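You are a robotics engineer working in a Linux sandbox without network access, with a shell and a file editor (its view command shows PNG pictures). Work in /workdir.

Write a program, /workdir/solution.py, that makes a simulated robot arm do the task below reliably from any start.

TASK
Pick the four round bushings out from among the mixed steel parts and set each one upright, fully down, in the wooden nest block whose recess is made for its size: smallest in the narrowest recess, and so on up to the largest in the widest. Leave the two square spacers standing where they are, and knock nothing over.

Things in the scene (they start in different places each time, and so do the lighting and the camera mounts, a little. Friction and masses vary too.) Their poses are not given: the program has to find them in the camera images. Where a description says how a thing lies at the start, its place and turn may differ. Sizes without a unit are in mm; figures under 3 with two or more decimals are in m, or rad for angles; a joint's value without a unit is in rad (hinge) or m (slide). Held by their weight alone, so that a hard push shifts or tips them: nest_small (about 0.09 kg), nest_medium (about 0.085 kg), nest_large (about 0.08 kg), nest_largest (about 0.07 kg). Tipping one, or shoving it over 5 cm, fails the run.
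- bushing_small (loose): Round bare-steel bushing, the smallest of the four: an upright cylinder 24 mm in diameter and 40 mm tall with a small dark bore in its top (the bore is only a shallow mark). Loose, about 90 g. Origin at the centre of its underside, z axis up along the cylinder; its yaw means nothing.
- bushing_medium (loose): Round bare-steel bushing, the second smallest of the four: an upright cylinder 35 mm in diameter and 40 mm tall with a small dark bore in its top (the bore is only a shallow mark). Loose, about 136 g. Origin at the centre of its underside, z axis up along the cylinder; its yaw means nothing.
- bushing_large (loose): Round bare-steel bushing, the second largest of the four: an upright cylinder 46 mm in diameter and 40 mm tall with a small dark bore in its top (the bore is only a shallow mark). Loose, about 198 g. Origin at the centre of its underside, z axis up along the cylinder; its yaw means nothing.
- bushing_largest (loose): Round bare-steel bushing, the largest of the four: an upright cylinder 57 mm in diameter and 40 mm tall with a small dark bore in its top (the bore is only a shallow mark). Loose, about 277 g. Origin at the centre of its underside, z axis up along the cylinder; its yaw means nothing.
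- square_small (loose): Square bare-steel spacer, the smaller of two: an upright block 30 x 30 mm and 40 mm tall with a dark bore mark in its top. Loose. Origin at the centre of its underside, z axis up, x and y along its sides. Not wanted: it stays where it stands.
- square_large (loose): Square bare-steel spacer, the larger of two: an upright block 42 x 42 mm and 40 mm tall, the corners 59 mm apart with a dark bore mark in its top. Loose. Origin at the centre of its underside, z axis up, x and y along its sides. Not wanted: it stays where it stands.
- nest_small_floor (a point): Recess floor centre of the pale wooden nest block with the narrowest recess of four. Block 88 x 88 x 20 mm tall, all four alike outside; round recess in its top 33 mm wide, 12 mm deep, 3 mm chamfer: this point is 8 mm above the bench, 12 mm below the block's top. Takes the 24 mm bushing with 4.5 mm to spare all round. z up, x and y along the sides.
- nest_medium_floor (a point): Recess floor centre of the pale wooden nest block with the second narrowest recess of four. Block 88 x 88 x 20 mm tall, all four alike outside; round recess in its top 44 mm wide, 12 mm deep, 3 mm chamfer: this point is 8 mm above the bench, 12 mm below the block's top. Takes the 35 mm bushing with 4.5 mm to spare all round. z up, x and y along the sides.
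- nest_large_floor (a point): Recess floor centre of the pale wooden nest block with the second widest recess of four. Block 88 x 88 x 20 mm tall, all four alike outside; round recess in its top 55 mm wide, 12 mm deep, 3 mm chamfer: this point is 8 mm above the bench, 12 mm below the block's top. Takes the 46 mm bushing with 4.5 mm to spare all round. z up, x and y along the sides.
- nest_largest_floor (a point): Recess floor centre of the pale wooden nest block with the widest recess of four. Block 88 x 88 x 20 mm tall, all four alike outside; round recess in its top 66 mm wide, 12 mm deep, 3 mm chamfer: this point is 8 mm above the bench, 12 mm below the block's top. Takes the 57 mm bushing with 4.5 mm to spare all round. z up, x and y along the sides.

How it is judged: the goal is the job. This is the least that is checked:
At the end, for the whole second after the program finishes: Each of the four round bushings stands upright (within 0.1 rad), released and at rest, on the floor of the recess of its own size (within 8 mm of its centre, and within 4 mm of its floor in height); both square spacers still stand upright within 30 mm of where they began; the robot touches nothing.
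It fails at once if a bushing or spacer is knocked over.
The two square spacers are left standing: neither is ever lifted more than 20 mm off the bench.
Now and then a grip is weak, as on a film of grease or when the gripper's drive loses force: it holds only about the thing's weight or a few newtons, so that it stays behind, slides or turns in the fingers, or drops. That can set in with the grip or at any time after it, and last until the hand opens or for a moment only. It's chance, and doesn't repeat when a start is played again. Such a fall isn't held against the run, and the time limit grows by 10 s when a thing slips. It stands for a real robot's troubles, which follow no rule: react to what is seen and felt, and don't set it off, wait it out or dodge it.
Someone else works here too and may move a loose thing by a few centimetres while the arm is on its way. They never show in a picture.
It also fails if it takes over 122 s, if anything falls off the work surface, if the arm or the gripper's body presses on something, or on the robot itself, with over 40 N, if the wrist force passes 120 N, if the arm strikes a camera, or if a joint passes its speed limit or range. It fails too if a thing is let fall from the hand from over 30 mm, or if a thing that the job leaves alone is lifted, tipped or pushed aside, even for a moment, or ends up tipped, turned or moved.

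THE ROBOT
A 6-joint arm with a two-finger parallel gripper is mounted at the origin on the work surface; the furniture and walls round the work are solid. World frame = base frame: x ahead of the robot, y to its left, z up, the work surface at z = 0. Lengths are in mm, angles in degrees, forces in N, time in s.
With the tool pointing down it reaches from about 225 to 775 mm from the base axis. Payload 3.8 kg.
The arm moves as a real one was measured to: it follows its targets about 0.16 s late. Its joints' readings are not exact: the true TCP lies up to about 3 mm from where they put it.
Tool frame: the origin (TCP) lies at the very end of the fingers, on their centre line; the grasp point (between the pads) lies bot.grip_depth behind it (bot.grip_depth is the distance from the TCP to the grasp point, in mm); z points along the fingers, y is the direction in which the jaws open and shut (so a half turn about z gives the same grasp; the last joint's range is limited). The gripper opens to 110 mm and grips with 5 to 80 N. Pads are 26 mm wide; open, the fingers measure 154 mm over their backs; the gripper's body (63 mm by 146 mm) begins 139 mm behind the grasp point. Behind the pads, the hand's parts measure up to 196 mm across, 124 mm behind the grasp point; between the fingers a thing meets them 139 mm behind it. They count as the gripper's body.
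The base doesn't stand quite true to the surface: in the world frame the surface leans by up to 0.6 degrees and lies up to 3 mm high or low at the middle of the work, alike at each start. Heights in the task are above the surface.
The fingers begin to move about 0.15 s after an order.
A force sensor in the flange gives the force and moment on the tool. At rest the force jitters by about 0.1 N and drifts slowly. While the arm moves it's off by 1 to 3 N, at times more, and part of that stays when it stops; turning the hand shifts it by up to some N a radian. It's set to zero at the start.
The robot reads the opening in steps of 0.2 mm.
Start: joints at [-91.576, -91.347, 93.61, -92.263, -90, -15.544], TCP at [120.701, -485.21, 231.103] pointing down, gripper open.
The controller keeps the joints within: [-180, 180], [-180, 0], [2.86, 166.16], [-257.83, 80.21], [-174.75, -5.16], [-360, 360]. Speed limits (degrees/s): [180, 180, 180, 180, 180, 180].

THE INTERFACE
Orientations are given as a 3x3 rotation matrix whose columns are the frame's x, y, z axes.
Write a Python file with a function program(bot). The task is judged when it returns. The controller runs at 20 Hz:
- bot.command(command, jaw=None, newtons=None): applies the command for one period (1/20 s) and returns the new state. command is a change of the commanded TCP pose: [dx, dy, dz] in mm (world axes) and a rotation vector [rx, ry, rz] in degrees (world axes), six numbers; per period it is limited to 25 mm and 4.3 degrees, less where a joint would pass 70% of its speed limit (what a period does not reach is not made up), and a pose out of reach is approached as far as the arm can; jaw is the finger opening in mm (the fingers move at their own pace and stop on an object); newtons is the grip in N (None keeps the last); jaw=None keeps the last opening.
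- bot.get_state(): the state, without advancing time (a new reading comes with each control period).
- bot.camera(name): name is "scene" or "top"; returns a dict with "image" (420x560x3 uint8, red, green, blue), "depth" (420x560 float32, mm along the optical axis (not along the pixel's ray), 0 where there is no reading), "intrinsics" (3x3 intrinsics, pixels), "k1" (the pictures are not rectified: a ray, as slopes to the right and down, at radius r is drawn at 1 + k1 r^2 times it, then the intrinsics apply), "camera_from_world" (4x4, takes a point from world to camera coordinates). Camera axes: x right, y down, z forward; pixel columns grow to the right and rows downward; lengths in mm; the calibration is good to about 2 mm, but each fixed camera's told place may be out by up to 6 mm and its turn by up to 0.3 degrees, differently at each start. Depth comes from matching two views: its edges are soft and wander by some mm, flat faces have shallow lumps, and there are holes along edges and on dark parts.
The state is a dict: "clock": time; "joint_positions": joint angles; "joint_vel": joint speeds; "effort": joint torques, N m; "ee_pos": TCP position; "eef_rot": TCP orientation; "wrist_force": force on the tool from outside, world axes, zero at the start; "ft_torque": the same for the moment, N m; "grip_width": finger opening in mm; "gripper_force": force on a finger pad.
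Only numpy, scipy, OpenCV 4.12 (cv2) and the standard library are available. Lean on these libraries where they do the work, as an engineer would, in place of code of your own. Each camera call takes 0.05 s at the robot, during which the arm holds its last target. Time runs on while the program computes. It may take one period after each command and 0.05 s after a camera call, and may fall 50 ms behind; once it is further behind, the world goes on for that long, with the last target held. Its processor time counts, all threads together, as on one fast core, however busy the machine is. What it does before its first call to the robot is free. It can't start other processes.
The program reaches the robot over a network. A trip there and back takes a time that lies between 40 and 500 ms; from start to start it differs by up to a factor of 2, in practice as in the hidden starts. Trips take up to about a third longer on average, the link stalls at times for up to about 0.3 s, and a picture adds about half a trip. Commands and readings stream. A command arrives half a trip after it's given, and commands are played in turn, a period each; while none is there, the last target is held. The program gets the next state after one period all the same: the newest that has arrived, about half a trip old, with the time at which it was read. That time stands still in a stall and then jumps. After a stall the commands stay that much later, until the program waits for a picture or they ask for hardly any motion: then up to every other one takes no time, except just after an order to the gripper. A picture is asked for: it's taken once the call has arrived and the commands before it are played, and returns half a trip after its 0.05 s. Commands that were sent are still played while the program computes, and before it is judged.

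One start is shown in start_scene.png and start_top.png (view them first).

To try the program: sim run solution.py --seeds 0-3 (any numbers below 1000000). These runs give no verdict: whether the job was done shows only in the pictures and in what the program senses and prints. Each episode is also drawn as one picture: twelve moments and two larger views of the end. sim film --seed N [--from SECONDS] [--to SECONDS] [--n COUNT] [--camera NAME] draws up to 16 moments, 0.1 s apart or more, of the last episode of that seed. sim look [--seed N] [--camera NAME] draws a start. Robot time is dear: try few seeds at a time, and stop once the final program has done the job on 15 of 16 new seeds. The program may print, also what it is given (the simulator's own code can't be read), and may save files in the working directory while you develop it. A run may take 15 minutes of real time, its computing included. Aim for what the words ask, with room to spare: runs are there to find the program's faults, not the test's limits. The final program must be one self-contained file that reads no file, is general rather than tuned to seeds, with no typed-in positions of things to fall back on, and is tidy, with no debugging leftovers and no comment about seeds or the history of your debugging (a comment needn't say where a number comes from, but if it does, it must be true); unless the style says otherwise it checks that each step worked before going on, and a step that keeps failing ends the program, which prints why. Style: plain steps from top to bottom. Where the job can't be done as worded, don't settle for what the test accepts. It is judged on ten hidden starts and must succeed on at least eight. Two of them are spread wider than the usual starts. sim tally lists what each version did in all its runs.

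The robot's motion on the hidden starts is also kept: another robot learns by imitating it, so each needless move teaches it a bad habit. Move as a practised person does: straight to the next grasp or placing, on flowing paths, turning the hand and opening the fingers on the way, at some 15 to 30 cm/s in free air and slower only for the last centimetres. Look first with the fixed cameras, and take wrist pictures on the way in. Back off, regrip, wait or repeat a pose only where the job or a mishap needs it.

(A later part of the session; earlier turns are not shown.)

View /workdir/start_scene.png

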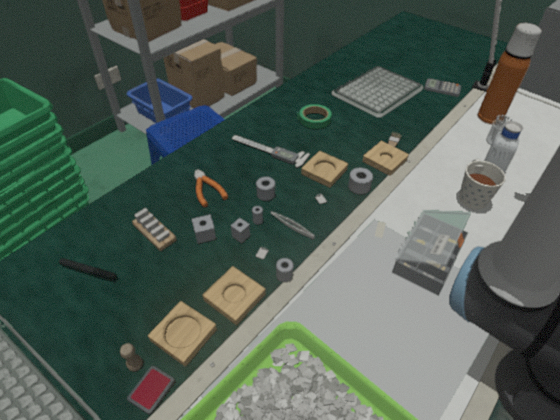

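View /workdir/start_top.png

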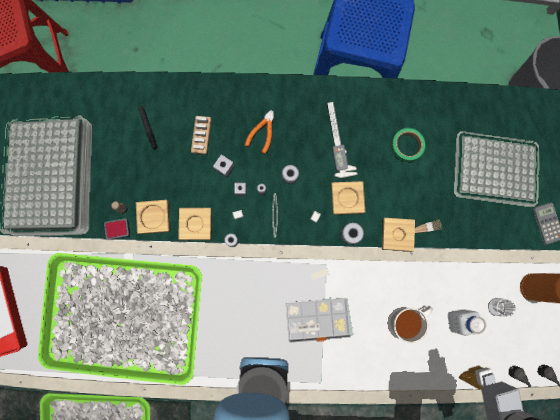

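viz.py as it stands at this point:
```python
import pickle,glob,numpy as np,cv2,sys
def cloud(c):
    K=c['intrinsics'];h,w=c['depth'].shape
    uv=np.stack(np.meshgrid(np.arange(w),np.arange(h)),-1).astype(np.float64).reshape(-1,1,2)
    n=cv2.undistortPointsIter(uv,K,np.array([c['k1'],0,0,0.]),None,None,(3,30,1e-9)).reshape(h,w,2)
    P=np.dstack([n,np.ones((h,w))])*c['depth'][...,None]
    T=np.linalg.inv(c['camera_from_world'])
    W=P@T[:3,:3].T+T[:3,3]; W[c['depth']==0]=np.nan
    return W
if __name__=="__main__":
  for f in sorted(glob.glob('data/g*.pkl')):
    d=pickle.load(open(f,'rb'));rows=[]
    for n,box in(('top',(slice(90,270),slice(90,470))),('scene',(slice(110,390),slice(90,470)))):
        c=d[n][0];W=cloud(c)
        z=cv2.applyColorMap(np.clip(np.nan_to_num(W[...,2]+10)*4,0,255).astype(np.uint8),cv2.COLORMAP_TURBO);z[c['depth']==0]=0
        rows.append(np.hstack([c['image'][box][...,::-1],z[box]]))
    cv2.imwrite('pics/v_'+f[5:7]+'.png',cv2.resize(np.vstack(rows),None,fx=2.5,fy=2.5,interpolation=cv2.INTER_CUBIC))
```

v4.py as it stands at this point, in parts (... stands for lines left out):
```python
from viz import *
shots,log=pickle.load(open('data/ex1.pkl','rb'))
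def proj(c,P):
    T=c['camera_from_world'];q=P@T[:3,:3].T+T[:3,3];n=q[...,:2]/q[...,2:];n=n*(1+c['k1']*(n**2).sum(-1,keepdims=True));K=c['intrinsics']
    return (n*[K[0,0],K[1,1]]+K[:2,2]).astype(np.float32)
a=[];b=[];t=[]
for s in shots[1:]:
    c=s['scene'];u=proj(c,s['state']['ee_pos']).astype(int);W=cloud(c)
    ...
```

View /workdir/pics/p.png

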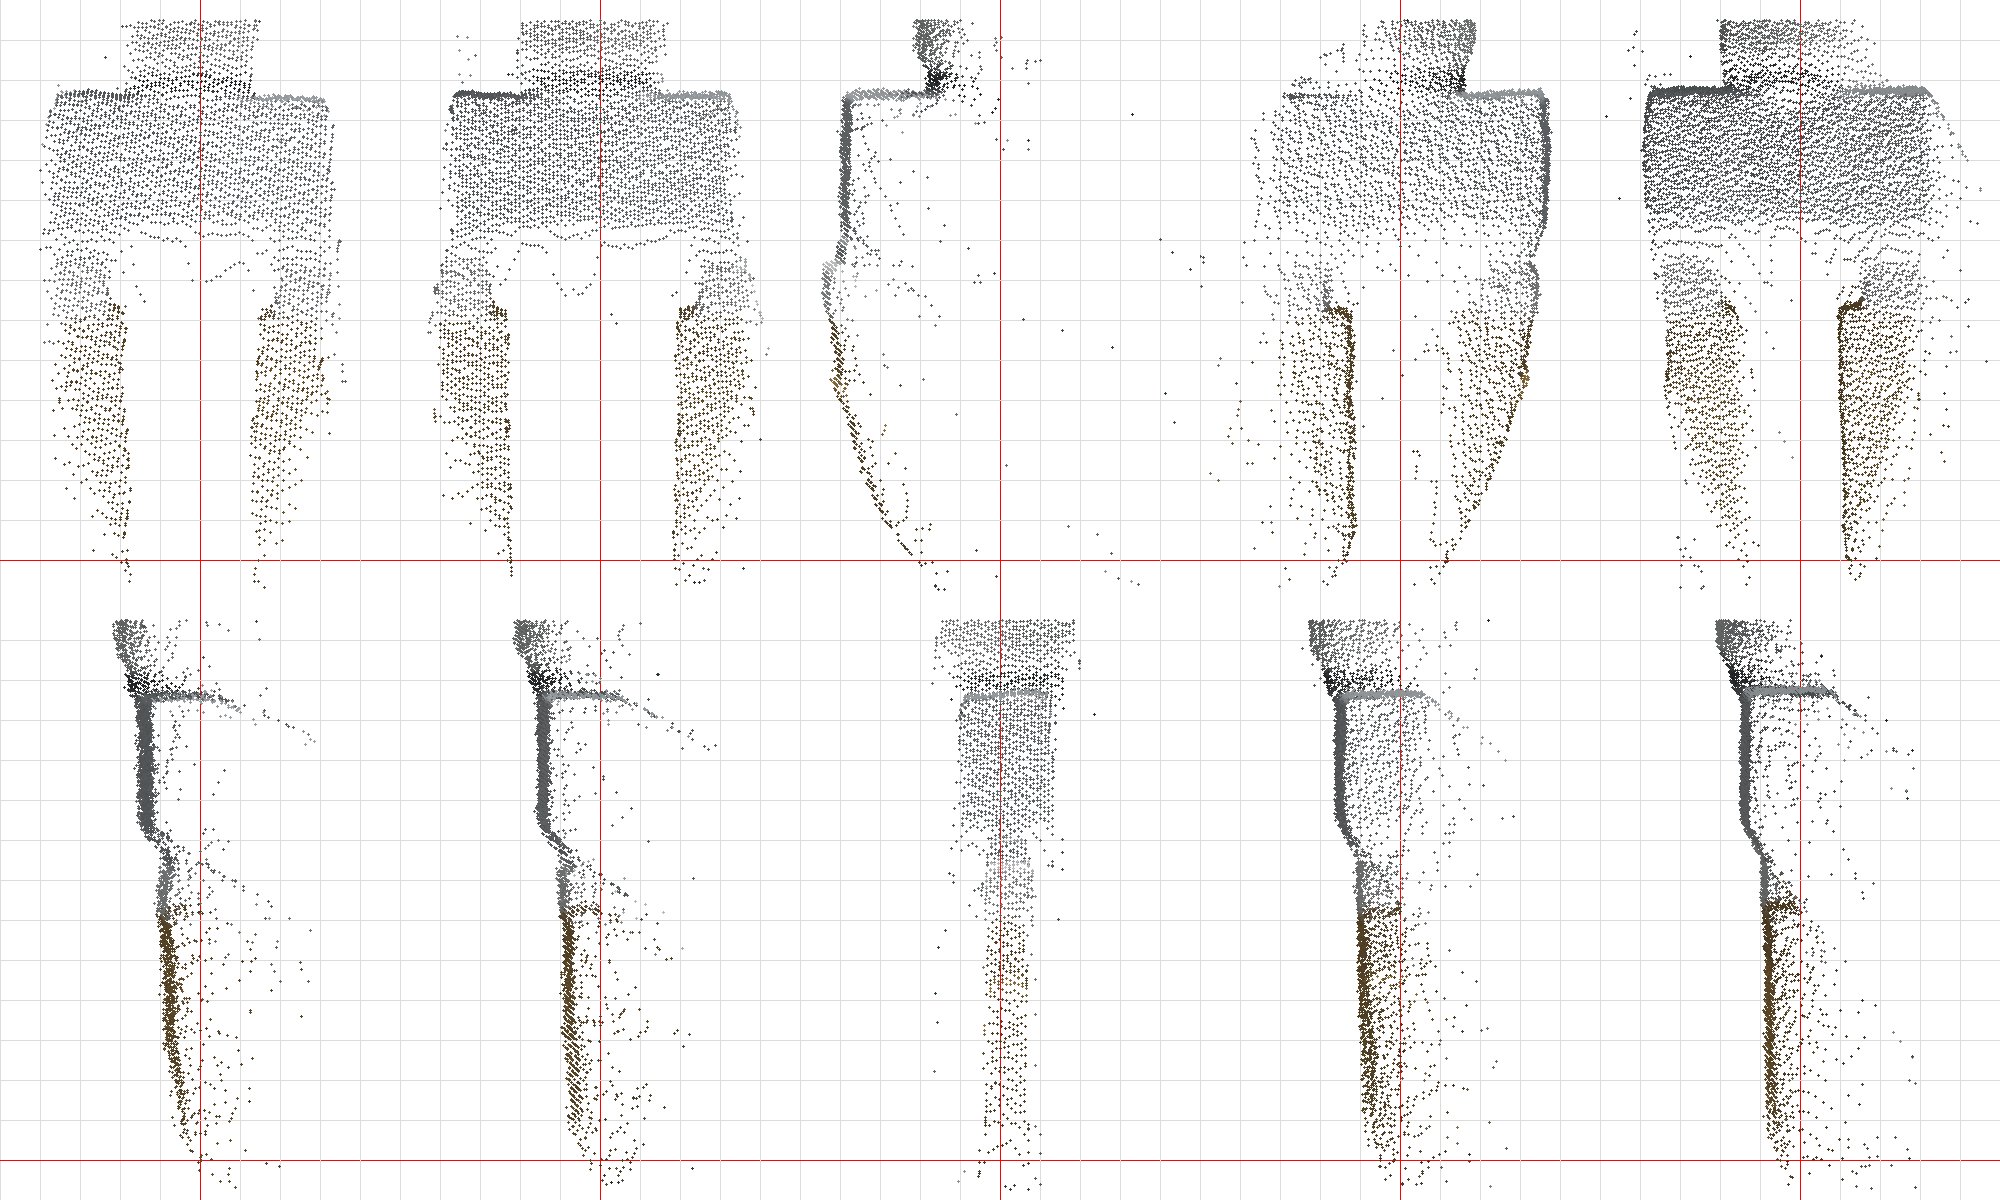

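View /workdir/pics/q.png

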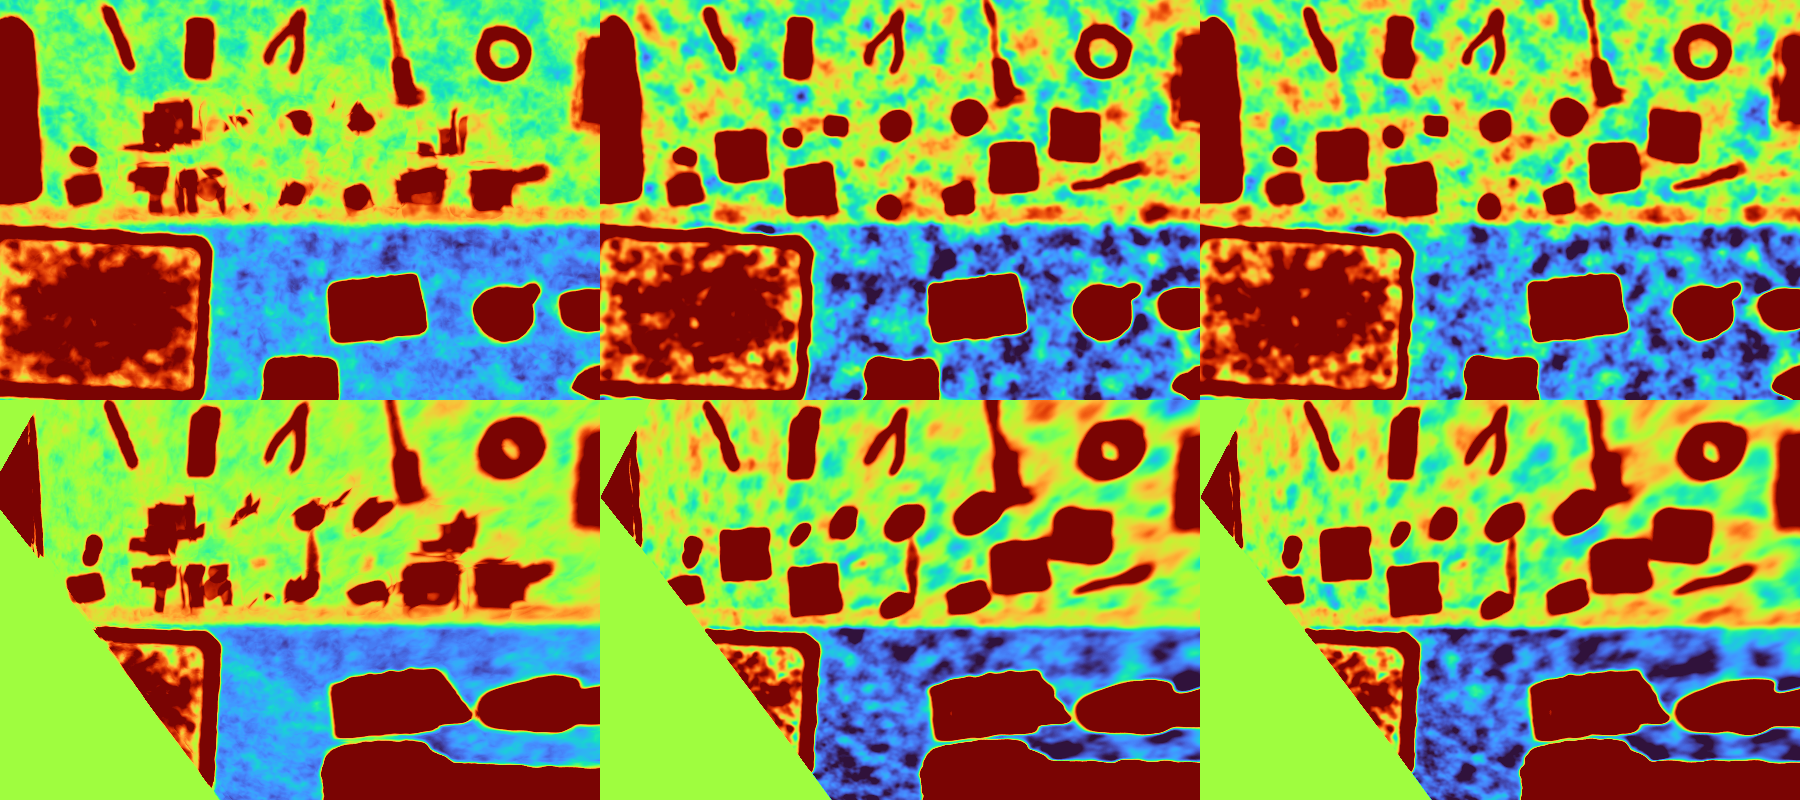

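```bash
cd /workdir; cat > p1.py <<'E'
"""Put four round bushings into the wooden nests of their size.

Positions are kept in a bench frame: x and y as the scene camera sees them, z the
height above the bench. The cameras are placed less exactly than the recesses are
wide, so before every grasp and every placing the scene camera measures the hand and
its target in one picture. Lengths are in mm, angles in degrees, forces in N.
"""
from dataclasses import dataclass
from itertools import permutations

import cv2
import numpy as np
from scipy import ndimage
from scipy.optimize import linear_sum_assignment
from scipy.spatial import ConvexHull
from scipy.spatial.transform import Rotation

cv2.setNumThreads(1)

# The things
BUSHINGS = (24, 35, 46, 57)
SPACERS = (30, 42)
PART_HEIGHT = 40
NEST_SIDE, NEST_HEIGHT, NEST_FLOOR, NEST_PLAY = 88, 20, 8, 4.5

# The robot; heights on the hand count from the fingertips
PERIOD = 0.05
REACH = 800
BODY_FACE, BODY_TOP = 31.5, 231.0


@dataclass
class Thing:
    """A part or a nest. size is the part's width, or that of the bushing a nest takes."""
    size: int
    xy: np.ndarray
    top: float
    yaw: float = 0.0


def heading(angle):
    return np.array([np.cos(np.radians(angle)), np.sin(np.radians(angle))])


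def turned(xy, angle):
    """xy as seen from axes that are turned by angle."""
    return xy @ np.column_stack([heading(angle), heading(angle + 90)])


def square_radius(side, angle):
    """Distance from a square's centre to its edge, at an angle to its sides."""
    return side / 2 / np.cos(np.radians((angle + 45) % 90 - 45))


# ---------------------------------------------------------------- seeing

class Camera:
    """A fixed camera and its latest picture, with the points in the bench frame."""

    def __init__(self, bot, name):
        self.bot, self.name = bot, name
        shot = bot.camera(name)
        self.intrinsics = np.asarray(shot["intrinsics"], float)
        self.distortion = np.array([shot["k1"], 0, 0, 0], float)
        self.pose = np.linalg.inv(shot["camera_from_world"])
        rows, cols = shot["depth"].shape
        slopes, _ = cv2.initInverseRectificationMap(
            self.intrinsics, self.distortion, None, np.eye(3), (cols, rows), cv2.CV_32FC2)
        self.rays = np.dstack([slopes, np.ones((rows, cols), np.float32)])
        self.take(shot)
        self.level()
        self.take(shot)

    def look(self):
        self.take(self.bot.camera(self.name))

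    def take(self, shot):
        self.image = shot["image"]
        depth = np.where(shot["depth"] > 0, shot["depth"], np.float32(np.nan))
        self.points = cv2.transform(self.rays * depth[..., None], self.pose[:3])
        self.height = np.ascontiguousarray(self.points[..., 2])

    def level(self):
        """Correct the camera's pose so that the green bench mat lies at z = 0."""
        points = self.points[::2, ::2].reshape(-1, 3).astype(float)
        red, green, _ = cv2.blur(self.image, (3, 3))[::2, ::2].reshape(-1, 3).T
        mat = points[(green > 1.15 * red) & (abs(points[:, 2]) < 25)
                     & (np.hypot(points[:, 0], points[:, 1]) < REACH + 100)]
        if len(mat) < 500:
            raise Failure(f"the {self.name} camera does not see the bench")
        for _ in range(4):
            centre = mat.mean(axis=0)
            slope = np.linalg.lstsq((mat - centre)[:, :2], (mat - centre)[:, 2], rcond=None)[0]
            off = (mat - centre) @ [*-slope, 1]
            mat = mat[abs(off) < 2.5 * off.std()]
        tilt = Rotation.align_vectors([[0, 0, 1]], [[*-slope, 1]])[0].as_matrix()
        self.pose[:3, :3] = tilt @ self.pose[:3, :3]
        self.pose[:3, 3] = tilt @ (self.pose[:3, 3] - centre) + [*centre[:2], 0]

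    def plan_view(self, centre, half, z):
        """Colour and height as drawn on the plane z round centre: 1 mm a pixel, x by column."""
        to_bench = np.array([[1, 0, centre[0] - half], [0, 1, centre[1] - half], [0, 0, z], [0, 0, 1]])
        to_camera = np.linalg.inv(self.pose)[:3] @ to_bench
        pixels, _ = cv2.initUndistortRectifyMap(self.intrinsics, self.distortion, np.linalg.inv(to_camera),
                                                np.eye(3), (2 * half + 1,) * 2, cv2.CV_32FC2)
        colour = cv2.remap(self.image, pixels, None, cv2.INTER_LINEAR).astype(np.float32)
        return colour, cv2.remap(self.height, pixels, None, cv2.INTER_NEAREST, borderValue=np.nan)

    def points_near(self, centre, half):
        inside = cv2.inRange(self.points, (centre[0] - half, centre[1] - half, -20),
                             (centre[0] + half, centre[1] + half, 600))
        return self.points[(inside > 0) & np.isfinite(self.height)]

    def facing_yaw(self, xy):
        """The jaw direction at xy in which this camera looks between the fingers."""
        towards = xy - self.pose[:2, 3]
        return np.degrees(np.arctan2(towards[1], towards[0])) + 90


def find_bores(camera, centre, half, top):
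    """The centres of the dark round marks that lie in grey faces at about the height top."""
    colour, height = camera.plan_view(centre, half, top)
    grey = cv2.GaussianBlur(colour.mean(axis=2), (0, 0), 1)
    filled = cv2.morphologyEx(grey, cv2.MORPH_CLOSE, np.ones((25, 25), np.uint8))
    dark = (grey < 0.65 * filled) & ~(abs(height - top) > 14)
    _, _, stats, centres = cv2.connectedComponentsWithStats(dark.astype(np.uint8), connectivity=4)
    rim = heading(np.arange(0, 360, 15)).T
    bores = []
    for (_, _, wide, long, area), spot in zip(stats[1:], centres[1:]):
        if not 20 < area < 600 or max(wide, long) > 1.6 * min(wide, long) or area < 0.55 * wide * long:
            continue
        cols, rows = np.clip(np.rint(spot + (np.sqrt(area / np.pi) + 3) * rim), 0, 2 * half).astype(int).T
        face = np.median(colour[rows, cols], axis=0)
        if np.mean(abs(height[rows, cols] - top) < 10) > 0.5 and np.ptp(face) < 0.25 * face.max():
            bores.append(centre + spot - half)
    return bores


def outline_scores(camera, xy, top):
    """How well each part's outline fits the edges round a bore, and the turn at which it does."""
    half, step = 40, 0.5
    colour, _ = camera.plan_view(xy, half, top)
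    angles, radii = np.arange(0, 360, 5), np.arange(0, half, step)
    polar = cv2.warpPolar(np.log(colour + 20), (len(radii), len(angles)), (half, half), half, cv2.INTER_LINEAR)
    edges = np.linalg.norm(ndimage.gaussian_filter(polar, (0.5, 1.5, 0), order=(0, 1, 0)), axis=2)
    edges = np.sqrt(edges / edges.max())
    scores, yaws = [], []
    for size in BUSHINGS + SPACERS:
        turns = np.arange(0, 90, 3)
        outline = square_radius(size, angles - turns[:, None]) if size in SPACERS else np.full((1, 1), size / 2)
        rays = np.arange(len(angles))
        on, within = (edges[rays, np.rint(r / step).astype(int)] for r in (outline, 0.72 * outline))
        fit = (on - within).mean(axis=1)
        scores.append(fit.max())
        yaws.append(turns[fit.argmax()])
    return np.array(scores), yaws


def nest_template(size, yaw, cell):
    """+1 on a nest's top face, -1 in its recess and just outside it."""
    steps = np.arange(-24, 25) * cell
    grid = np.stack(np.meshgrid(steps, steps), axis=-1)
    out = abs(turned(grid, yaw)).max(axis=-1) - NEST_SIDE / 2
    recess = np.linalg.norm(grid, axis=-1) < size / 2 + NEST_PLAY + 1
    return np.where(recess, -1, np.where(out < 0, 1, -1.0 * (out < 10))).astype(np.float32)


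def nest_scores(camera, centre, half, size, yaws):
    """Where near centre the heights fit a nest best: (score up to 1, xy, yaw)."""
    cell = 3
    n = half // cell + 24
    points = camera.points_near(centre, n * cell)
    points = points[points[:, 2] < NEST_HEIGHT + 8]
    cols, rows = np.rint((points[:, :2] - centre) / cell).astype(int).T + n
    votes, count = np.zeros((2, 2 * n + 1, 2 * n + 1), np.float32)
    np.add.at(votes, (rows, cols), np.clip((points[:, 2] - 13) / 4, -1, 1))
    np.add.at(count, (rows, cols), 1)
    votes, seen = votes / np.maximum(count, 1), np.minimum(count, 1)
    best = (-1.0, centre, 0.0)
    for yaw in yaws:
        template = nest_template(size, yaw, cell)
        fit = (cv2.matchTemplate(votes, template, cv2.TM_CCORR)
               / (cv2.matchTemplate(seen, abs(template), cv2.TM_CCORR) + 30))
        _, score, _, spot = cv2.minMaxLoc(fit)
        if score > best[0]:
            best = (score, centre + (np.array(spot) + 24 - n) * cell, yaw)
    return best


def align_nest(camera, xy, yaw):
    """Sharpen a nest's rough place on the colour edges of its top face."""
    half, slack = 66, 6
    colour, height = camera.plan_view(xy, half + slack, NEST_HEIGHT)
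    shade = cv2.GaussianBlur(np.log(colour + 20), (0, 0), 1)
    edges = np.sqrt(np.hypot(cv2.Sobel(shade, -1, 1, 0), cv2.Sobel(shade, -1, 0, 1)).sum(axis=2))
    hidden = cv2.dilate((height > NEST_HEIGHT + 10).astype(np.uint8), np.ones((9, 9), np.uint8)) > 0
    edges[hidden] = edges[~hidden].mean()
    steps = np.arange(-half, half + 1)
    grid = np.stack(np.meshgrid(steps, steps), axis=-1)
    best = (-np.inf, xy, yaw)
    for turn in yaw + np.arange(-6, 7, 1.5):
        out = abs(turned(grid, turn)).max(axis=-1) - NEST_SIDE / 2
        fit = cv2.matchTemplate(edges, np.exp(-out ** 2 / 2).astype(np.float32), cv2.TM_CCORR)
        _, score, _, spot = cv2.minMaxLoc(cv2.resize(fit, None, fx=3, fy=3, interpolation=cv2.INTER_CUBIC))
        if score > best[0]:
            best = (score, xy + (np.array(spot) - 1) / 3 - slack, turn)
    return best[1:]


def find_blocks(camera):
    """Rough places of the wood-coloured, nest-high things within reach."""
    red, _, blue = cv2.split(cv2.blur(camera.image, (3, 3)))
    wood = ((red > 1.25 * blue) & (abs(camera.height - NEST_HEIGHT) < 8)
            & (np.hypot(camera.points[..., 0], camera.points[..., 1]) < REACH + NEST_SIDE))
    cell = 4
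    cols, rows = np.rint(camera.points[wood][:, :2] / cell).astype(int).T + 250
    plan = np.zeros((501, 501), np.float32)
    plan[rows, cols] = 1
    plan = cv2.GaussianBlur(cv2.blur(plan, (NEST_SIDE // cell + 1,) * 2), (0, 0), 2)
    rows, cols = np.nonzero((plan == ndimage.maximum_filter(plan, 17)) & (plan > 0.25))
    return list((np.column_stack([cols, rows]) - 250.0) * cell)


def sight_hand(camera, tip, yaw):
    """Where the fingertips are in the picture, given that they are near tip."""
    points = camera.points_near(tip[:2], 125) - tip
    across = heading(camera.facing_yaw(tip[:2]))
    front = heading(yaw + 90) * np.sign(heading(yaw + 90) @ (camera.pose[:2, 3] - tip[:2]))
    ahead, aside, up = points[:, :2] @ front, abs(points[:, :2] @ heading(yaw)), points[:, 2]

    face = ahead[(aside < 55) & (abs(ahead - BODY_FACE) < 20) & (up > BODY_TOP - 52) & (up < BODY_TOP - 16)]
    lid = up[(aside > 45) & (aside < 65) & (abs(ahead) < 20) & (abs(up - BODY_TOP) < 16)]
    if len(face) < 60 or len(lid) < 15:
        return None
    # The hand looks the same after a half turn, so its outline is centred on its axis.
    hand = (abs(ahead - np.median(face) + BODY_FACE) < BODY_FACE + 6) & (aside < 105)
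    sideways, middles = points[:, :2] @ across, []
    for level in range(40, 220, 10):
        band = sideways[hand & (abs(up - level) < 5)]
        if len(band) > 10:
            middles.append(np.percentile(band, [3, 97]).mean())
    shift = np.linalg.solve([front, across], [np.median(face) - BODY_FACE, np.median(middles)])
    return tip + [*shift, np.median(lid) - BODY_TOP]
E
cat > t1.py <<'E'
import pickle,glob,time
exec(open('p1.py').read())
np.set_printoptions(precision=2,suppress=True,linewidth=200)
class B:
    def __init__(s,d): s.d=d
    def camera(s,n): return s.d[n][0] if isinstance(s.d[n],list) else s.d[n]
for f in sorted(glob.glob('data/g*.pkl')):
    b=B(pickle.load(open(f,'rb')));t=time.time()
    top,sc=Camera(b,'top'),Camera(b,'scene');t1=time.time()
    bs=find_bores(top,np.array([500.,0]),550,40);t2=time.time()
    print(f,len(bs),round(t1-t,3),round(t2-t1,3))
    for x in bs:
        s,_=outline_scores(top,x,40);o=find_bores(sc,x,40,40)
        print('  ',x,s,[(k-x,outline_scores(sc,k,40)[0]) for k in o])
    t=time.time();bl=find_blocks(top)
    for x in bl:
        r=[nest_scores(top,x,15,s,range(0,90,10)) for s in BUSHINGS];i=np.argmax([k[0] for k in r]);a=align_nest(top,*r[i][1:])
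        q=nest_scores(sc,a[0],24,BUSHINGS[i],[a[1]]);c=align_nest(sc,*q[1:])
        print('  N',x,np.array([k[0] for k in r]),a[0],a[1],round(q[0],2),q[1]-c[0],c[0]-a[0],c[1]-a[1])
    print(time.time()-t)
shots,log=pickle.load(open('data/ex1.pkl','rb'))
b=B(shots[0]);sc=Camera(b,'scene')
for s in shots[1:]:
    sc.take(s['scene']);t=time.time();h=sight_hand(sc,s['pos'],s['yaw']) if abs(s['yaw']+55)>1 else None;print(s['pos'],s['yaw'],sc.facing_yaw(s['pos'][:2]),None if h is None else h-s['pos'],time.time()-t)
E
python3 t1.py
```

```text
data/g0_875.pkl 6 0.228 0.163
   [ 508.05 -183.5 ] [-0.28 -0.37  0.63 -0.23 -0.35  0.39] [(array([-9.81,  0.24]), array([-0.29, -0.33,  0.61, -0.16, -0.3 ,  0.4 ], dtype=float32))]
   [ 660.78 -117.  ] [ 0.31 -0.51 -0.16  0.63 -0.4  -0.04] [(array([-10.64,   0.15]), array([ 0.05, -0.52, -0.14,  0.58, -0.42, -0.03], dtype=float32))]
   [664.24 -40.5 ] [ 0.52 -0.42 -0.17 -0.1  -0.26 -0.16] [(array([-9.77, -0.57]), array([ 0.51, -0.38, -0.22,  0.06, -0.16, -0.18], dtype=float32))]
   [514.96  13.51] [-0.46 -0.02  0.46 -0.01 -0.03  0.61] [(array([-9.4 , -1.84]), array([-0.47, -0.07,  0.39, -0.01, -0.08,  0.51], dtype=float32))]
   [627.1  162.29] [-0.18  0.36 -0.24 -0.28  0.5  -0.08] [(array([-9.74, -1.68]), array([-0.2 ,  0.36, -0.27, -0.23,  0.49, -0.04], dtype=float32))]
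   [562.64 170.09] [-0.54  0.65 -0.39 -0.34  0.34 -0.26] [(array([-10.1 ,  -1.14]), array([-0.52,  0.63, -0.42, -0.32,  0.33, -0.25], dtype=float32))]
  N [ 512. -348.] [0.65 0.71 0.63 0.47] [ 515.67 -349.33] -3.0 0.68 [-2.33  0.67] [-9.67 -0.67] 0.0
  N [ 640. -260.] [0.73 0.62 0.46 0.29] [ 638.33 -261.  ] 84.5 0.71 [0.67 1.67] [-9.67 -1.67] 0.0
  N [796. 200.] [0.19 0.21 0.21 0.2 ] [798.67 218.  ] 66.0 0.17 [6.33 3.33] [-15.33  -0.33] 6.0
  N [644. 264.] [0.52 0.6  0.67 0.62] [641.67 263.67] 0.0 0.74 [ 0.67 -0.67] [-9.67 -2.33] 0.0
  N [524. 276.] [0.67 0.72 0.6  0.43] [524.33 276.  ] -1.5 0.75 [ 1.33 -1.33] [-10.33  -1.67] 0.0
  N [ 84. 360.] [0.15 0.26 0.34 0.37] [ 78.33 366.67] 3.0 0.0 [6.33 6.33] [-30.33 -30.33] -6.0
  N [ 88. 480.] [0.08 0.2  0.36 0.45] [ 81.67 478.67] -6.0 0.0 [6.33 6.33] [-30.33 -30.33] -6.0
  N [408. 588.] [0.19 0.28 0.41 0.47] [405.67 580.67] 86.0 0.0 [6.33 6.33] [-30.33 -30.33] -6.0
  N [160. 596.] [0.2  0.28 0.34 0.4 ] [168.33 594.33] -4.5 0.0 [6.33 6.33] [-30.33 -30.33] -6.0
1.388270616531372
data/g1_915.pkl 6 0.178 0.134
   [ 504.56 -102.31] [-0.16  0.38 -0.36 -0.22  0.5  -0.15] [(array([3.03, 4.03]), array([-0.23,  0.38, -0.26, -0.29,  0.47, -0.06], dtype=float32))]
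   [665.32 -90.9 ] [ 0.39 -0.53 -0.18  0.7  -0.39 -0.05] [(array([2.71, 5.01]), array([ 0.03, -0.45, -0.16,  0.55, -0.37, -0.05], dtype=float32))]
   [580.45 -73.09] [-0.56  0.62 -0.45 -0.42  0.35 -0.34] [(array([2.83, 5.02]), array([-0.5 ,  0.62, -0.31, -0.43,  0.36, -0.21], dtype=float32))]
   [643.27   9.53] [-0.48 -0.08  0.51 -0.04 -0.09  0.66] [(array([3.18, 4.58]), array([-0.44, -0.11,  0.48,  0.03, -0.1 ,  0.58], dtype=float32))]
   [689.75  83.27] [-0.21 -0.35  0.66 -0.28 -0.32  0.38] [(array([2.54, 5.71]), array([-0.29, -0.36,  0.59, -0.16, -0.31,  0.39], dtype=float32))]
   [539.46 219.29] [ 0.58 -0.54 -0.12 -0.06 -0.39 -0.12] [(array([2.25, 5.6 ]), array([ 0.58, -0.5 , -0.05, -0.01, -0.29, -0.11], dtype=float32))]
  N [ 528. -396.] [0.48 0.55 0.62 0.55] [ 527.67 -395.67] 3.0 0.57 [-3.33  1.67] [3.33 4.33] 1.5
  N [ 588. -264.] [0.76 0.65 0.51 0.33] [ 588.67 -264.67] 5.5 0.7 [-0.33  2.33] [3.33 3.67] 0.0
  N [668. 180.] [0.76 0.74 0.58 0.4 ] [667.67 178.67] 6.0 0.8 [-0.33  1.33] [3.33 4.67] 0.0
  N [788. 196.] [0.18 0.18 0.17 0.18] [787.67 175.67] 4.0 0.17 [ 6.33 -3.  ] [-0.33  9.  ] -6.0
  N [624. 300.] [0.62 0.66 0.58 0.43] [622.33 299.67] 1.5 0.74 [-0.33  1.  ] [3.33 5.  ] 1.5
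  N [ 80. 356.] [0.15 0.27 0.37 0.4 ] [ 83.33 364.67] -3.0 0.0 [6.33 6.33] [-30.33 -30.33] -6.0
  N [400. 580.] [0.2  0.27 0.36 0.42] [398.33 575.33] 1.5 0.0 [6.33 6.33] [-30.33 -30.33] -6.0
  N [160. 592.] [0.21 0.3  0.38 0.42] [170.67 589.33] 66.0 0.0 [6.33 6.33] [-30.33 -30.33] -6.0
1.2089824676513672
data/g2_911.pkl 6 0.185 0.114
   [ 636.49 -115.53] [-0.46 -0.06  0.52 -0.01 -0.06  0.62] [(array([ 9.22, -9.86]), array([-0.37, -0.05,  0.38,  0.04, -0.06,  0.48], dtype=float32))]
   [ 506.32 -107.  ] [-0.25 -0.35  0.64 -0.25 -0.33  0.4 ] [(array([ 8.32, -7.84]), array([-0.28, -0.35,  0.58, -0.09, -0.31,  0.4 ], dtype=float32))]
   [692.82 -40.59] [-0.53  0.64 -0.41 -0.35  0.33 -0.27] [(array([ 8.85, -8.47]), array([-0.48,  0.6 , -0.26, -0.44,  0.33, -0.16], dtype=float32))]
   [510.44  13.06] [-0.13  0.36 -0.27 -0.13  0.48 -0.04] [(array([ 8.72, -8.86]), array([-0.19,  0.32, -0.2 , -0.24,  0.42,  0.02], dtype=float32))]
   [474.1   99.63] [ 0.35 -0.15 -0.22 -0.05 -0.06 -0.14] [(array([ 8.27, -8.  ]), array([ 0.49, -0.41, -0.12, -0.04, -0.22, -0.1 ], dtype=float32))]
   [663.62 158.78] [ 0.45 -0.58 -0.18  0.68 -0.41 -0.04] [(array([ 8.33, -7.24]), array([ 0.16, -0.54, -0.17,  0.59, -0.43, -0.04], dtype=float32))]
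  N [ 532. -388.] [0.71 0.6  0.44 0.25] [ 531.67 -386.33] 4.0 0.64 [0.33 3.67] [ 8.67 -9.67] 1.5
  N [ 508. -240.] [0.6  0.68 0.67 0.53] [ 508.   -239.67] 5.5 0.69 [0.33 1.  ] [  8.67 -10.  ] 0.0
  N [524. 188.] [0.46 0.53 0.62 0.64] [523.   189.33] 4.0 0.67 [ 1.33 -0.33] [ 7.67 -8.67] 0.0
  N [788. 208.] [0.14 0.14 0.16 0.18] [784.67 188.67] 4.0 0.26 [-2.67 -6.33] [14.67 -5.67] -6.0
  N [560. 308.] [0.69 0.67 0.53 0.35] [559.67 309.67] -3.0 0.81 [ 0.   -0.67] [ 9.   -8.33] 0.0
  N [ 76. 360.] [0.14 0.26 0.36 0.4 ] [ 82.33 372.33] -1.5 0.0 [6.33 6.33] [-30.33 -30.33] -6.0
  N [ 80. 448.] [0.14 0.25 0.4  0.48] [ 70.67 466.33] -3.0 0.0 [6.33 6.33] [-30.33 -30.33] -6.0
  N [400. 596.] [0.2  0.29 0.39 0.46] [396.33 587.33] 86.0 0.0 [6.33 6.33] [-30.33 -30.33] -6.0
  N [152. 604.] [0.17 0.24 0.33 0.39] [159.   598.67] 86.0 0.0 [6.33 6.33] [-30.33 -30.33] -6.0
1.3168139457702637
data/g3_909.pkl 6 0.166 0.094
   [ 498.16 -111.8 ] [-0.44 -0.01  0.4  -0.02 -0.03  0.5 ] [(array([-5.09,  1.96]), array([-0.4 , -0.07,  0.37,  0.03, -0.08,  0.47], dtype=float32))]
   [708.64 -60.29] [-0.22 -0.32  0.59 -0.16 -0.3   0.35] [(array([-6.21,  3.36]), array([-0.31, -0.31,  0.51,  0.01, -0.27,  0.36], dtype=float32))]
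   [514.64   4.25] [-0.5   0.64 -0.33 -0.24  0.33 -0.21] [(array([-6.26,  2.88]), array([-0.41,  0.45, -0.15, -0.28,  0.24, -0.06], dtype=float32))]
   [655.84  12.34] [ 0.31 -0.54 -0.16  0.64 -0.42 -0.03] [(array([-6.54,  3.4 ]), array([-0.03, -0.51, -0.15,  0.49, -0.43, -0.03], dtype=float32))]
   [520.19 179.06] [-0.14  0.38 -0.34 -0.15  0.59 -0.1 ] [(array([-6.,  2.]), array([-0.18,  0.44, -0.26, -0.2 ,  0.51, -0.07], dtype=float32))]
   [606.24 247.8 ] [ 0.5  -0.48 -0.1  -0.09 -0.27 -0.11] [(array([-6.05,  2.85]), array([ 0.53, -0.46, -0.08,  0.02, -0.21, -0.09], dtype=float32))]
  N [ 620. -364.] [0.71 0.59 0.43 0.26] [ 619.33 -366.33] 6.0 0.66 [1.67 5.  ] [-4.67  1.  ] 0.0
  N [ 540. -240.] [0.5  0.58 0.64 0.59] [ 541.33 -239.67] -1.5 0.64 [0.33 2.  ] [-6.33  1.  ] 0.0
  N [796. 200.] [0.17 0.17 0.19 0.2 ] [795.67 181.33] 4.0 0.31 [-5.    6.33] [-16.   -30.33] 6.0
  N [140. 232.] [0.15 0.27 0.41 0.5 ] [147.   236.67] 86.0 0.47 [-6.33 -2.33] [-14.67  -3.67] 4.5
  N [512. 320.] [0.71 0.71 0.56 0.38] [514.67 321.  ] 86.0 0.79 [ 1.33 -1.67] [-7.33  1.67] 0.0
  N [644. 332.] [0.68 0.72 0.65 0.49] [647.33 330.67] 84.5 0.75 [ 0.33 -1.67] [-6.33  1.67] 0.0
  N [ 84. 368.] [0.2  0.32 0.42 0.43] [ 90.33 367.  ] -1.5 0.0 [6.33 6.33] [-30.33 -30.33] -6.0
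  N [408. 592.] [0.19 0.28 0.4  0.46] [403.67 576.67] 86.0 0.0 [6.33 6.33] [-30.33 -30.33] -6.0
  N [164. 600.] [0.15 0.24 0.35 0.41] [177.67 593.67] 78.5 0.0 [6.33 6.33] [-30.33 -30.33] -6.0
  N [188. 656.] [0.07 0.17 0.28 0.37] [206.33 673.33] 86.0 0.0 [6.33 6.33] [-30.33 -30.33] -6.0
1.2666430473327637
data/g4_913.pkl 6 0.175 0.096
   [ 634.53 -100.92] [ 0.52 -0.51 -0.11 -0.04 -0.31 -0.15] [(array([ 3.5 , -0.71]), array([ 0.5 , -0.36, -0.35, -0.03, -0.16, -0.29], dtype=float32))]
   [555.35 -69.76] [-0.53  0.64 -0.47 -0.43  0.35 -0.32] [(array([ 3.55, -1.3 ]), array([-0.48,  0.59, -0.29, -0.42,  0.31, -0.2 ], dtype=float32))]
   [674.99  10.11] [-0.19  0.41 -0.34 -0.3   0.54 -0.14] [(array([ 3.1 , -1.41]), array([-0.21,  0.43, -0.29, -0.37,  0.49, -0.13], dtype=float32))]
   [510.07  19.06] [-0.48 -0.04  0.51  0.01 -0.04  0.63] [(array([ 3.14, -2.28]), array([-0.47, -0.05,  0.46, -0.04, -0.06,  0.56], dtype=float32))]
   [647.1   88.92] [ 0.39 -0.59 -0.18  0.7  -0.45 -0.05] [(array([ 1.35, -0.44]), array([ 0.11, -0.53, -0.15,  0.59, -0.44, -0.03], dtype=float32))]
   [502.   94.6] [-0.16 -0.42  0.65 -0.21 -0.4   0.41] [(array([ 2.28, -1.64]), array([-0.33, -0.36,  0.65, -0.26, -0.34,  0.41], dtype=float32))]
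  N [ 512. -372.] [0.64 0.7  0.65 0.48] [ 511.33 -371.67] 1.5 0.65 [-0.67  0.67] [ 6.67 -0.67] 1.5
  N [ 512. -312.] [0.31 0.38 0.38 0.33] [ 512.67 -318.33] -4.5 0.31 [-1.33  0.33] [7.33 5.67] -1.5
  N [ 516. -248.] [0.55 0.6  0.65 0.56] [ 515.67 -247.33] 6.0 0.67 [-2.33  1.33] [ 5.33 -1.33] 0.0
  N [788. 200.] [0.15 0.16 0.19 0.22] [783.   181.33] 86.0 0.33 [ 2.67 -6.33] [ -2.67 -17.67] 1.5
  N [132. 236.] [0.16 0.27 0.39 0.46] [136.33 239.33] -4.5 0.5 [-6.33  4.  ] [-8.67 17.  ] 6.0
  N [652. 236.] [0.74 0.64 0.48 0.31] [649.   237.67] 3.0 0.77 [-0.67 -0.67] [ 0.67 -2.33] 0.0
  N [516. 252.] [0.78 0.77 0.61 0.44] [518.33 250.67] -1.5 0.79 [2. 0.] [ 1. -3.] 0.0
  N [404. 592.] [0.16 0.24 0.34 0.41] [388.67 581.33] 14.0 0.0 [6.33 6.33] [-30.33 -30.33] -6.0
  N [156. 604.] [0.15 0.27 0.39 0.46] [158.   588.67] -4.5 0.0 [6.33 6.33] [-30.33 -30.33] -6.0
1.3293685913085938
data/g5_942.pkl 6 0.15 0.079
   [ 508.6  -166.68] [ 0.33 -0.58 -0.17  0.66 -0.44 -0.03] [(array([ 5.87, -0.41]), array([-0.03, -0.49, -0.14,  0.61, -0.4 , -0.03], dtype=float32))]
   [ 663.93 -124.9 ] [-0.27 -0.34  0.66 -0.25 -0.3   0.4 ] [(array([5.86, 0.21]), array([-0.27, -0.28,  0.56, -0.05, -0.25,  0.37], dtype=float32))]
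   [648.31  -3.92] [-0.52  0.63 -0.4  -0.42  0.33 -0.29] [(array([5.1 , 0.01]), array([-0.46,  0.58, -0.29, -0.52,  0.34, -0.18], dtype=float32))]
   [511.  45.] [-0.11  0.45 -0.36 -0.2   0.56 -0.11] [(array([ 5.15, -1.79]), array([-0.21,  0.44, -0.29, -0.33,  0.53, -0.1 ], dtype=float32))]
   [496.62  98.09] [ 0.43 -0.42 -0.18 -0.06 -0.25 -0.13] [(array([ 4.6 , -1.07]), array([ 0.56, -0.49, -0.06, -0.02, -0.25, -0.06], dtype=float32))]
   [665.42 102.36] [-0.43 -0.04  0.5  -0.02 -0.04  0.63] [(array([ 4.94, -0.7 ]), array([-0.39, -0.05,  0.43,  0.06, -0.06,  0.52], dtype=float32))]
  N [ 512. -380.] [0.7  0.68 0.56 0.39] [ 510.33 -378.33] 3.0 0.69 [-1.67  0.67] [ 7.67 -0.67] 0.0
  N [ 640. -324.] [0.69 0.75 0.67 0.5 ] [ 639.67 -322.33] 1.5 0.61 [1.33 0.33] [ 7.67 -0.33] 1.5
  N [512. 196.] [0.74 0.66 0.48 0.31] [515.67 196.33] 6.0 0.78 [-0.33  1.  ] [ 3.33 -1.  ] 0.0
  N [792. 200.] [0.21 0.18 0.17 0.18] [802.67 205.33] 37.0 0.13 [0.67 2.  ] [ -3.67 -11.  ] 4.5
  N [388. 220.] [0.11 0.22 0.36 0.44] [381.67 229.67] -4.5 0.4 [ 4.33 -2.  ] [  4.67 -13.  ] 0.0
  N [660. 244.] [0.51 0.57 0.63 0.59] [659.67 245.67] -1.5 0.69 [-0.67  0.33] [ 3.67 -0.33] 0.0
  N [ 84. 376.] [0.16 0.28 0.38 0.43] [ 71.67 371.67] -6.0 0.0 [6.33 6.33] [-30.33 -30.33] -6.0
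  N [400. 592.] [0.16 0.26 0.37 0.45] [395.   581.33] -4.5 0.0 [6.33 6.33] [-30.33 -30.33] -6.0
  N [160. 600.] [0.18 0.28 0.36 0.43] [169.33 593.  ] -1.5 0.0 [6.33 6.33] [-30.33 -30.33] -6.0
1.1121268272399902
data/g6_945.pkl 6 0.154 0.089
   [ 514.9  -123.06] [ 0.4  -0.57 -0.16  0.72 -0.39 -0.03] [(array([4.97, 3.01]), array([ 0.07, -0.52, -0.19,  0.62, -0.43, -0.05], dtype=float32))]
   [696.41 -84.28] [-0.26 -0.34  0.72 -0.31 -0.32  0.4 ] [(array([6.1 , 2.76]), array([-0.29, -0.32,  0.58, -0.05, -0.28,  0.4 ], dtype=float32))]
   [645.   -12.12] [ 0.54 -0.57 -0.13 -0.03 -0.35 -0.15] [(array([6.08, 2.54]), array([ 0.49, -0.4 , -0.26,  0.01, -0.19, -0.2 ], dtype=float32))]
   [499.81  53.27] [-0.57  0.61 -0.49 -0.24  0.33 -0.34] [(array([5.15, 3.39]), array([-0.51,  0.62, -0.4 , -0.38,  0.33, -0.22], dtype=float32))]
   [669.33 118.96] [-0.17  0.41 -0.41 -0.23  0.54 -0.14] [(array([6.88, 3.1 ]), array([-0.2 ,  0.4 , -0.26, -0.34,  0.5 , -0.09], dtype=float32))]
   [497.31 132.79] [-0.52  0.    0.41 -0.15 -0.01  0.59] [(array([5.34, 3.07]), array([-0.51, -0.04,  0.48,  0.01, -0.05,  0.59], dtype=float32))]
  N [ 632. -280.] [0.65 0.71 0.67 0.51] [ 632.67 -280.67] 1.5 0.63 [-1.33 -0.33] [7.33 0.33] 0.0
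  N [ 508. -256.] [0.48 0.55 0.64 0.59] [ 510.33 -258.  ] 5.5 0.65 [ 0.33 -0.67] [5.67 0.67] 0.0
  N [136. 228.] [0.15 0.26 0.4  0.48] [151.33 230.33] -4.5 0.46 [-6.33 -3.67] [21.33 -2.33] 1.5
  N [664. 264.] [0.71 0.59 0.42 0.25] [662.67 264.33] 3.0 0.74 [-1.33 -0.33] [7.33 3.33] 0.0
  N [512. 284.] [0.74 0.76 0.64 0.47] [514.67 285.67] 7.0 0.74 [ 0.67 -1.33] [5.33 4.33] 0.0
  N [ 84. 360.] [0.14 0.25 0.37 0.43] [ 87.33 376.33] -1.5 0.0 [6.33 6.33] [-30.33 -30.33] -6.0
  N [404. 580.] [0.2  0.29 0.4  0.43] [397.67 567.67] 0.0 0.0 [6.33 6.33] [-30.33 -30.33] -6.0
  N [ 12. 584.] [0.26 0.35 0.4  0.41] [  6.33 577.33] 4.0 0.0 [6.33 6.33] [-30.33 -30.33] -6.0
  N [156. 592.] [0.2  0.29 0.36 0.39] [168.33 576.67] 37.0 0.0 [6.33 6.33] [-30.33 -30.33] -6.0
1.1762621402740479
data/g7_948.pkl 6 0.203 0.124
   [ 661.59 -133.16] [ 0.43 -0.55 -0.16  0.68 -0.41 -0.03] [(array([-5.76,  0.61]), array([ 0.01, -0.43, -0.17,  0.54, -0.36, -0.06], dtype=float32))]
   [ 499.23 -113.68] [-0.47 -0.04  0.4  -0.11 -0.05  0.54] [(array([-5.97,  0.77]), array([-0.45, -0.07,  0.48,  0.04, -0.09,  0.61], dtype=float32))]
   [641.63   9.47] [-0.24 -0.3   0.64 -0.26 -0.31  0.38] [(array([-4.99,  0.96]), array([-0.29, -0.33,  0.6 , -0.19, -0.29,  0.38], dtype=float32))]
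   [484.36  23.7 ] [-0.58  0.36 -0.32 -0.28  0.21 -0.25] [(array([-5.66,  1.64]), array([-0.52,  0.54, -0.36, -0.3 ,  0.28, -0.23], dtype=float32))]
   [640.61 126.38] [-0.11  0.32 -0.33 -0.26  0.52 -0.12] [(array([-4.1 ,  0.45]), array([-0.22,  0.42, -0.33, -0.31,  0.51, -0.1 ], dtype=float32))]
   [619.62 210.38] [ 0.49 -0.52 -0.08 -0.05 -0.35 -0.12] [(array([-3.72,  1.48]), array([ 0.6 , -0.55, -0.13,  0.01, -0.31, -0.15], dtype=float32))]
  N [ 624. -344.] [0.73 0.69 0.54 0.37] [ 625.67 -343.33] -6.0 0.69 [0.67 0.67] [-6.67 -0.67] 0.0
  N [ 564. -224.] [0.63 0.69 0.65 0.5 ] [ 565.33 -224.67] 4.5 0.73 [0.33 0.33] [-6.33 -0.33] 0.0
  N [520. 176.] [0.4  0.5  0.63 0.7 ] [519.33 176.33] 5.5 0.68 [ 2.33 -1.33] [-5.33  1.33] 0.0
  N [792. 200.] [0.15 0.15 0.17 0.18] [788.67 181.67] 4.0 0.3 [-2.33 -4.  ] [  2.33 -20.  ] -6.0
  N [388. 216.] [0.17 0.29 0.42 0.47] [383.   228.67] -1.5 0.41 [6.33 1.  ] [ -6.33 -10.  ] -4.5
  N [588. 312.] [0.74 0.64 0.47 0.29] [586.67 312.33] 4.0 0.77 [0.33 1.33] [-3.33  1.67] 0.0
  N [ 84. 384.] [0.19 0.3  0.39 0.41] [ 90.33 401.67] -4.5 0.0 [6.33 6.33] [-30.33 -30.33] -6.0
  N [404. 584.] [0.18 0.25 0.35 0.41] [398.67 571.67] 1.5 0.0 [6.33 6.33] [-30.33 -30.33] -6.0
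  N [160. 592.] [0.18 0.27 0.36 0.42] [163.33 579.67] -1.5 0.0 [6.33 6.33] [-30.33 -30.33] -6.0
1.5434541702270508
[ 550. -300.   70.] 25 24.25308847057896 [-3.74 -4.81 -0.79] 0.009154081344604492
[600. -50.  70.] 35 36.74327035938197 [-1.71 -2.77 -0.61] 0.009519338607788086
[600. -50.  70.] -55 36.74327035938197 None 7.534027099609375e-05
[600. -50.  70.] 80 36.74327035938197 [-1.99 -4.77  0.37] 0.00942373275756836
[550. 250.  70.] 35 55.298372500807844 [ 2.32 -0.75  0.4 ] 0.011576652526855469
[550. 250.  70.] 35 55.298372500807844 [ 2.34 -0.48  0.14] 0.011522293090820312
[550. 250.  70.] 35 55.298372500807844 [ 1.83 -0.96  0.48] 0.011585474014282227
```

```bash
cd /workdir; python3 - <<'E'
s=open('p1.py').read()
s=s.replace("red, _, blue = cv2.split(cv2.blur(camera.image, (3, 3)))\n    wood = ((red > 1.25 * blue) &","red, green, blue = cv2.split(cv2.blur(camera.image, (3, 3)))\n    wood = ((red > 1.25 * blue) & (red > green) &")
s=s.replace("(points[:, 2] - 13) / 4","(points[:, 2] - 14.5) / 3")
s=s.replace('''def sight_hand(''','''def recess_width(camera, nest_xy, yaw):
    """The width of a nest's recess, from the volume that is missing from its top."""
    points = camera.points_near(nest_xy, NEST_SIDE)
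    spots, height = turned(points[:, :2] - nest_xy, yaw), points[:, 2]
    radius, span = np.linalg.norm(spots, axis=1), 38
    corners = height[(radius > span) & (abs(spots).max(axis=1) < span)]
    missing = np.median(corners) - height[radius < span].mean()
    return 2 * span * np.sqrt(max(missing, 0) / (NEST_HEIGHT - NEST_FLOOR))


def sight_hand(''')
open('p1.py','w').write(s)
E
cat > t2.py <<'E'
exec(open('t1.py').read().split('for f in')[0])
for f in sorted(glob.glob('data/g*.pkl')):
    b=B(pickle.load(open(f,'rb')));print(f)
    top,sc=Camera(b,'top'),Camera(b,'scene')
    print(' z',[round(np.linalg.inv(b.camera(c.name)['camera_from_world'])[2,3]-c.pose[2,3],1) for c in(top,sc)])
    for x in find_blocks(top):
        r=nest_scores(top,x,15,40,range(0,90,10));a=align_nest(top,*r[1:])
        q=nest_scores(sc,a[0],24,40,[a[1]]);c=align_nest(sc,*q[1:])
        _,h=top.plan_view(a[0],36,14);g=np.hypot(*np.mgrid[-36:37,-36:37])<36
        print('  N',x,round(r[0],2),round(q[0],2),r[1]-a[0],q[1]-c[0],c[0]-a[0],np.array([recess_width(top,*a),recess_width(sc,*c) if q[0]>.4 else 0,2*36*np.sqrt((h[g]<14).mean())]))
E
python3 t2.py
```

```text
data/g0_875.pkl
 z [np.float64(3.0), np.float64(7.0)]
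  N [ 512. -348.] 0.73 0.73 [-0.67  1.33] [-2.33  0.67] [-9.67 -0.67] [51.1  46.97 49.74]
  N [ 640. -260.] 0.6 0.58 [1.67 1.  ] [0.67 1.67] [-9.67 -1.67] [24.69 18.63 26.61]
  N [796. 200.] 0.21 0.14 [4.67 6.33] [6.33 5.33] [-15.33   3.67] [ 0.    0.   41.22]
  N [644. 264.] 0.63 0.71 [2.33 0.33] [ 0.67 -0.67] [-9.67 -2.33] [63.41 63.84 60.41]
  N [524. 276.] 0.71 0.75 [-0.33  0.  ] [ 1.33 -1.33] [-10.33  -1.67] [41.67 42.78 46.43]
data/g1_915.pkl
 z [np.float64(5.7), np.float64(0.3)]
  N [ 528. -396.] 0.59 0.61 [ 0.33 -0.33] [-3.33 -1.33] [3.33 4.33] [63.32 50.83 57.15]
  N [ 588. -264.] 0.63 0.58 [-0.67  0.67] [-0.33  2.33] [3.33 3.67] [35.1  26.69 30.21]
  N [668. 180.] 0.7 0.73 [0.33 1.33] [-0.33  1.33] [3.33 4.67] [46.4  41.32 41.79]
  N [788. 196.] 0.16 0.19 [6.33 5.  ] [-6.33 -4.33] [15.33  7.33] [ 0.    0.   50.73]
  N [624. 300.] 0.68 0.81 [-1.33  0.33] [-0.33  1.  ] [3.33 5.  ] [52.38 53.37 48.4 ]
data/g2_911.pkl
 z [np.float64(-0.1), np.float64(-2.0)]
  N [ 532. -388.] 0.57 0.5 [0.33 1.33] [0.33 0.67] [ 8.67 -9.67] [31.28 20.67 26.92]
  N [ 508. -240.] 0.69 0.74 [ 0.   -0.33] [0.33 1.  ] [  8.67 -10.  ] [55.3  55.33 52.94]
  N [524. 188.] 0.54 0.67 [ 1.   -1.33] [ 1.33 -0.33] [ 7.67 -8.67] [61.41 62.11 64.01]
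  N [788. 208.] 0.14 0.23 [3.67 6.33] [-2.67 -6.33] [17.67 -2.67] [ 0.    0.   54.02]
  N [560. 308.] 0.64 0.78 [3.33 1.33] [ 0.   -0.67] [ 9.   -8.33] [38.89 40.56 38.85]
data/g3_909.pkl
 z [np.float64(1.8), np.float64(-2.6)]
  N [ 620. -364.] 0.55 0.51 [0.67 2.33] [1.67 5.  ] [-4.67  1.  ] [ 4.67 13.05 23.68]
  N [ 540. -240.] 0.61 0.64 [-1.33 -0.33] [0.33 2.  ] [-6.33  1.  ] [60.73 57.99 60.29]
  N [796. 200.] 0.17 0.22 [6.33 3.67] [ 6.33 -6.33] [-12.33   9.33] [ 0.    0.   51.26]
  N [512. 320.] 0.7 0.77 [0.33 2.  ] [ 1.33 -1.67] [-7.33  1.67] [43.88 44.93 43.28]
  N [644. 332.] 0.73 0.81 [-0.33 -1.67] [ 0.33 -1.67] [-6.33  1.67] [54.66 53.61 49.39]
data/g4_913.pkl
 z [np.float64(-9.1), np.float64(5.5)]
  N [ 512. -372.] 0.74 0.7 [ 0.67 -0.33] [-0.67  0.67] [ 6.67 -0.67] [58.58 50.18 50.17]
  N [ 512. -312.] 0.4 0.37 [-0.67  6.33] [-1.33  3.33] [7.33 5.67] [72.75  0.   56.96]
  N [ 516. -248.] 0.64 0.66 [-2.67 -0.67] [-2.33  1.33] [ 5.33 -1.33] [64.57 59.98 56.37]
  N [788. 200.] 0.18 0.23 [5.   3.67] [ 5.   -3.33] [-2.    3.33] [ 0.    0.   53.13]
  N [648. 236.] 0.62 0.64 [ 2.   -1.67] [-0.67 -0.67] [ 0.67 -2.33] [35.74 29.03 31.82]
  N [516. 252.] 0.73 0.74 [0.67 1.33] [-1.  0.] [ 1. -3.] [42.42 43.22 41.59]
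data/g5_942.pkl
 z [np.float64(-3.2), np.float64(2.2)]
  N [ 508. -380.] 0.7 0.64 [ 0.67 -1.67] [-1.67  0.67] [ 7.67 -0.67] [38.87 41.36 42.49]
  N [ 640. -324.] 0.75 0.66 [ 0.33 -1.67] [1.33 3.33] [ 7.67 -0.33] [56.13 51.39 49.37]
  N [512. 196.] 0.6 0.63 [-0.67 -0.33] [-0.33  1.  ] [ 3.33 -1.  ] [25.77 31.97 34.69]
  N [792. 200.] 0.17 0.14 [ 5.33 -4.33] [ 6.33 -6.33] [-0.33  3.33] [ 0.    0.   48.62]
  N [660. 244.] 0.58 0.72 [0.33 1.33] [-0.67  0.33] [ 3.67 -0.33] [62.78 59.43 60.03]
data/g6_945.pkl
 z [np.float64(9.4), np.float64(3.2)]
  N [ 632. -280.] 0.71 0.69 [2.33 0.67] [-1.33 -0.33] [7.33 0.33] [50.1  52.18 51.43]
  N [ 508. -256.] 0.61 0.63 [0.67 2.  ] [ 0.33 -0.67] [5.67 0.67] [62.34 63.34 60.73]
  N [664. 264.] 0.54 0.6 [ 1.33 -0.33] [-1.33 -0.33] [7.33 3.33] [12.97 29.6  25.93]
  N [512. 284.] 0.76 0.76 [0.33 1.33] [ 0.67 -1.33] [5.33 4.33] [44.7  47.13 45.25]
data/g7_948.pkl
 z [np.float64(7.9), np.float64(1.7)]
  N [ 624. -344.] 0.69 0.61 [-1.67 -0.67] [0.67 0.67] [-6.67 -0.67] [46.88 44.59 40.83]
  N [ 564. -224.] 0.7 0.76 [-1.33  0.67] [0.33 0.33] [-6.33 -0.33] [52.2  54.73 51.53]
  N [520. 176.] 0.52 0.66 [0.67 2.67] [-0.67  1.67] [-5.33  1.33] [66.16 62.7  66.65]
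  N [792. 200.] 0.16 0.2 [6.33 3.33] [-3.33 -4.33] [3.33 1.33] [ 0.    0.   50.39]
  N [588. 312.] 0.6 0.64 [-1.67  2.67] [0.33 1.33] [-3.33  1.67] [29.25 26.67 30.38]
```

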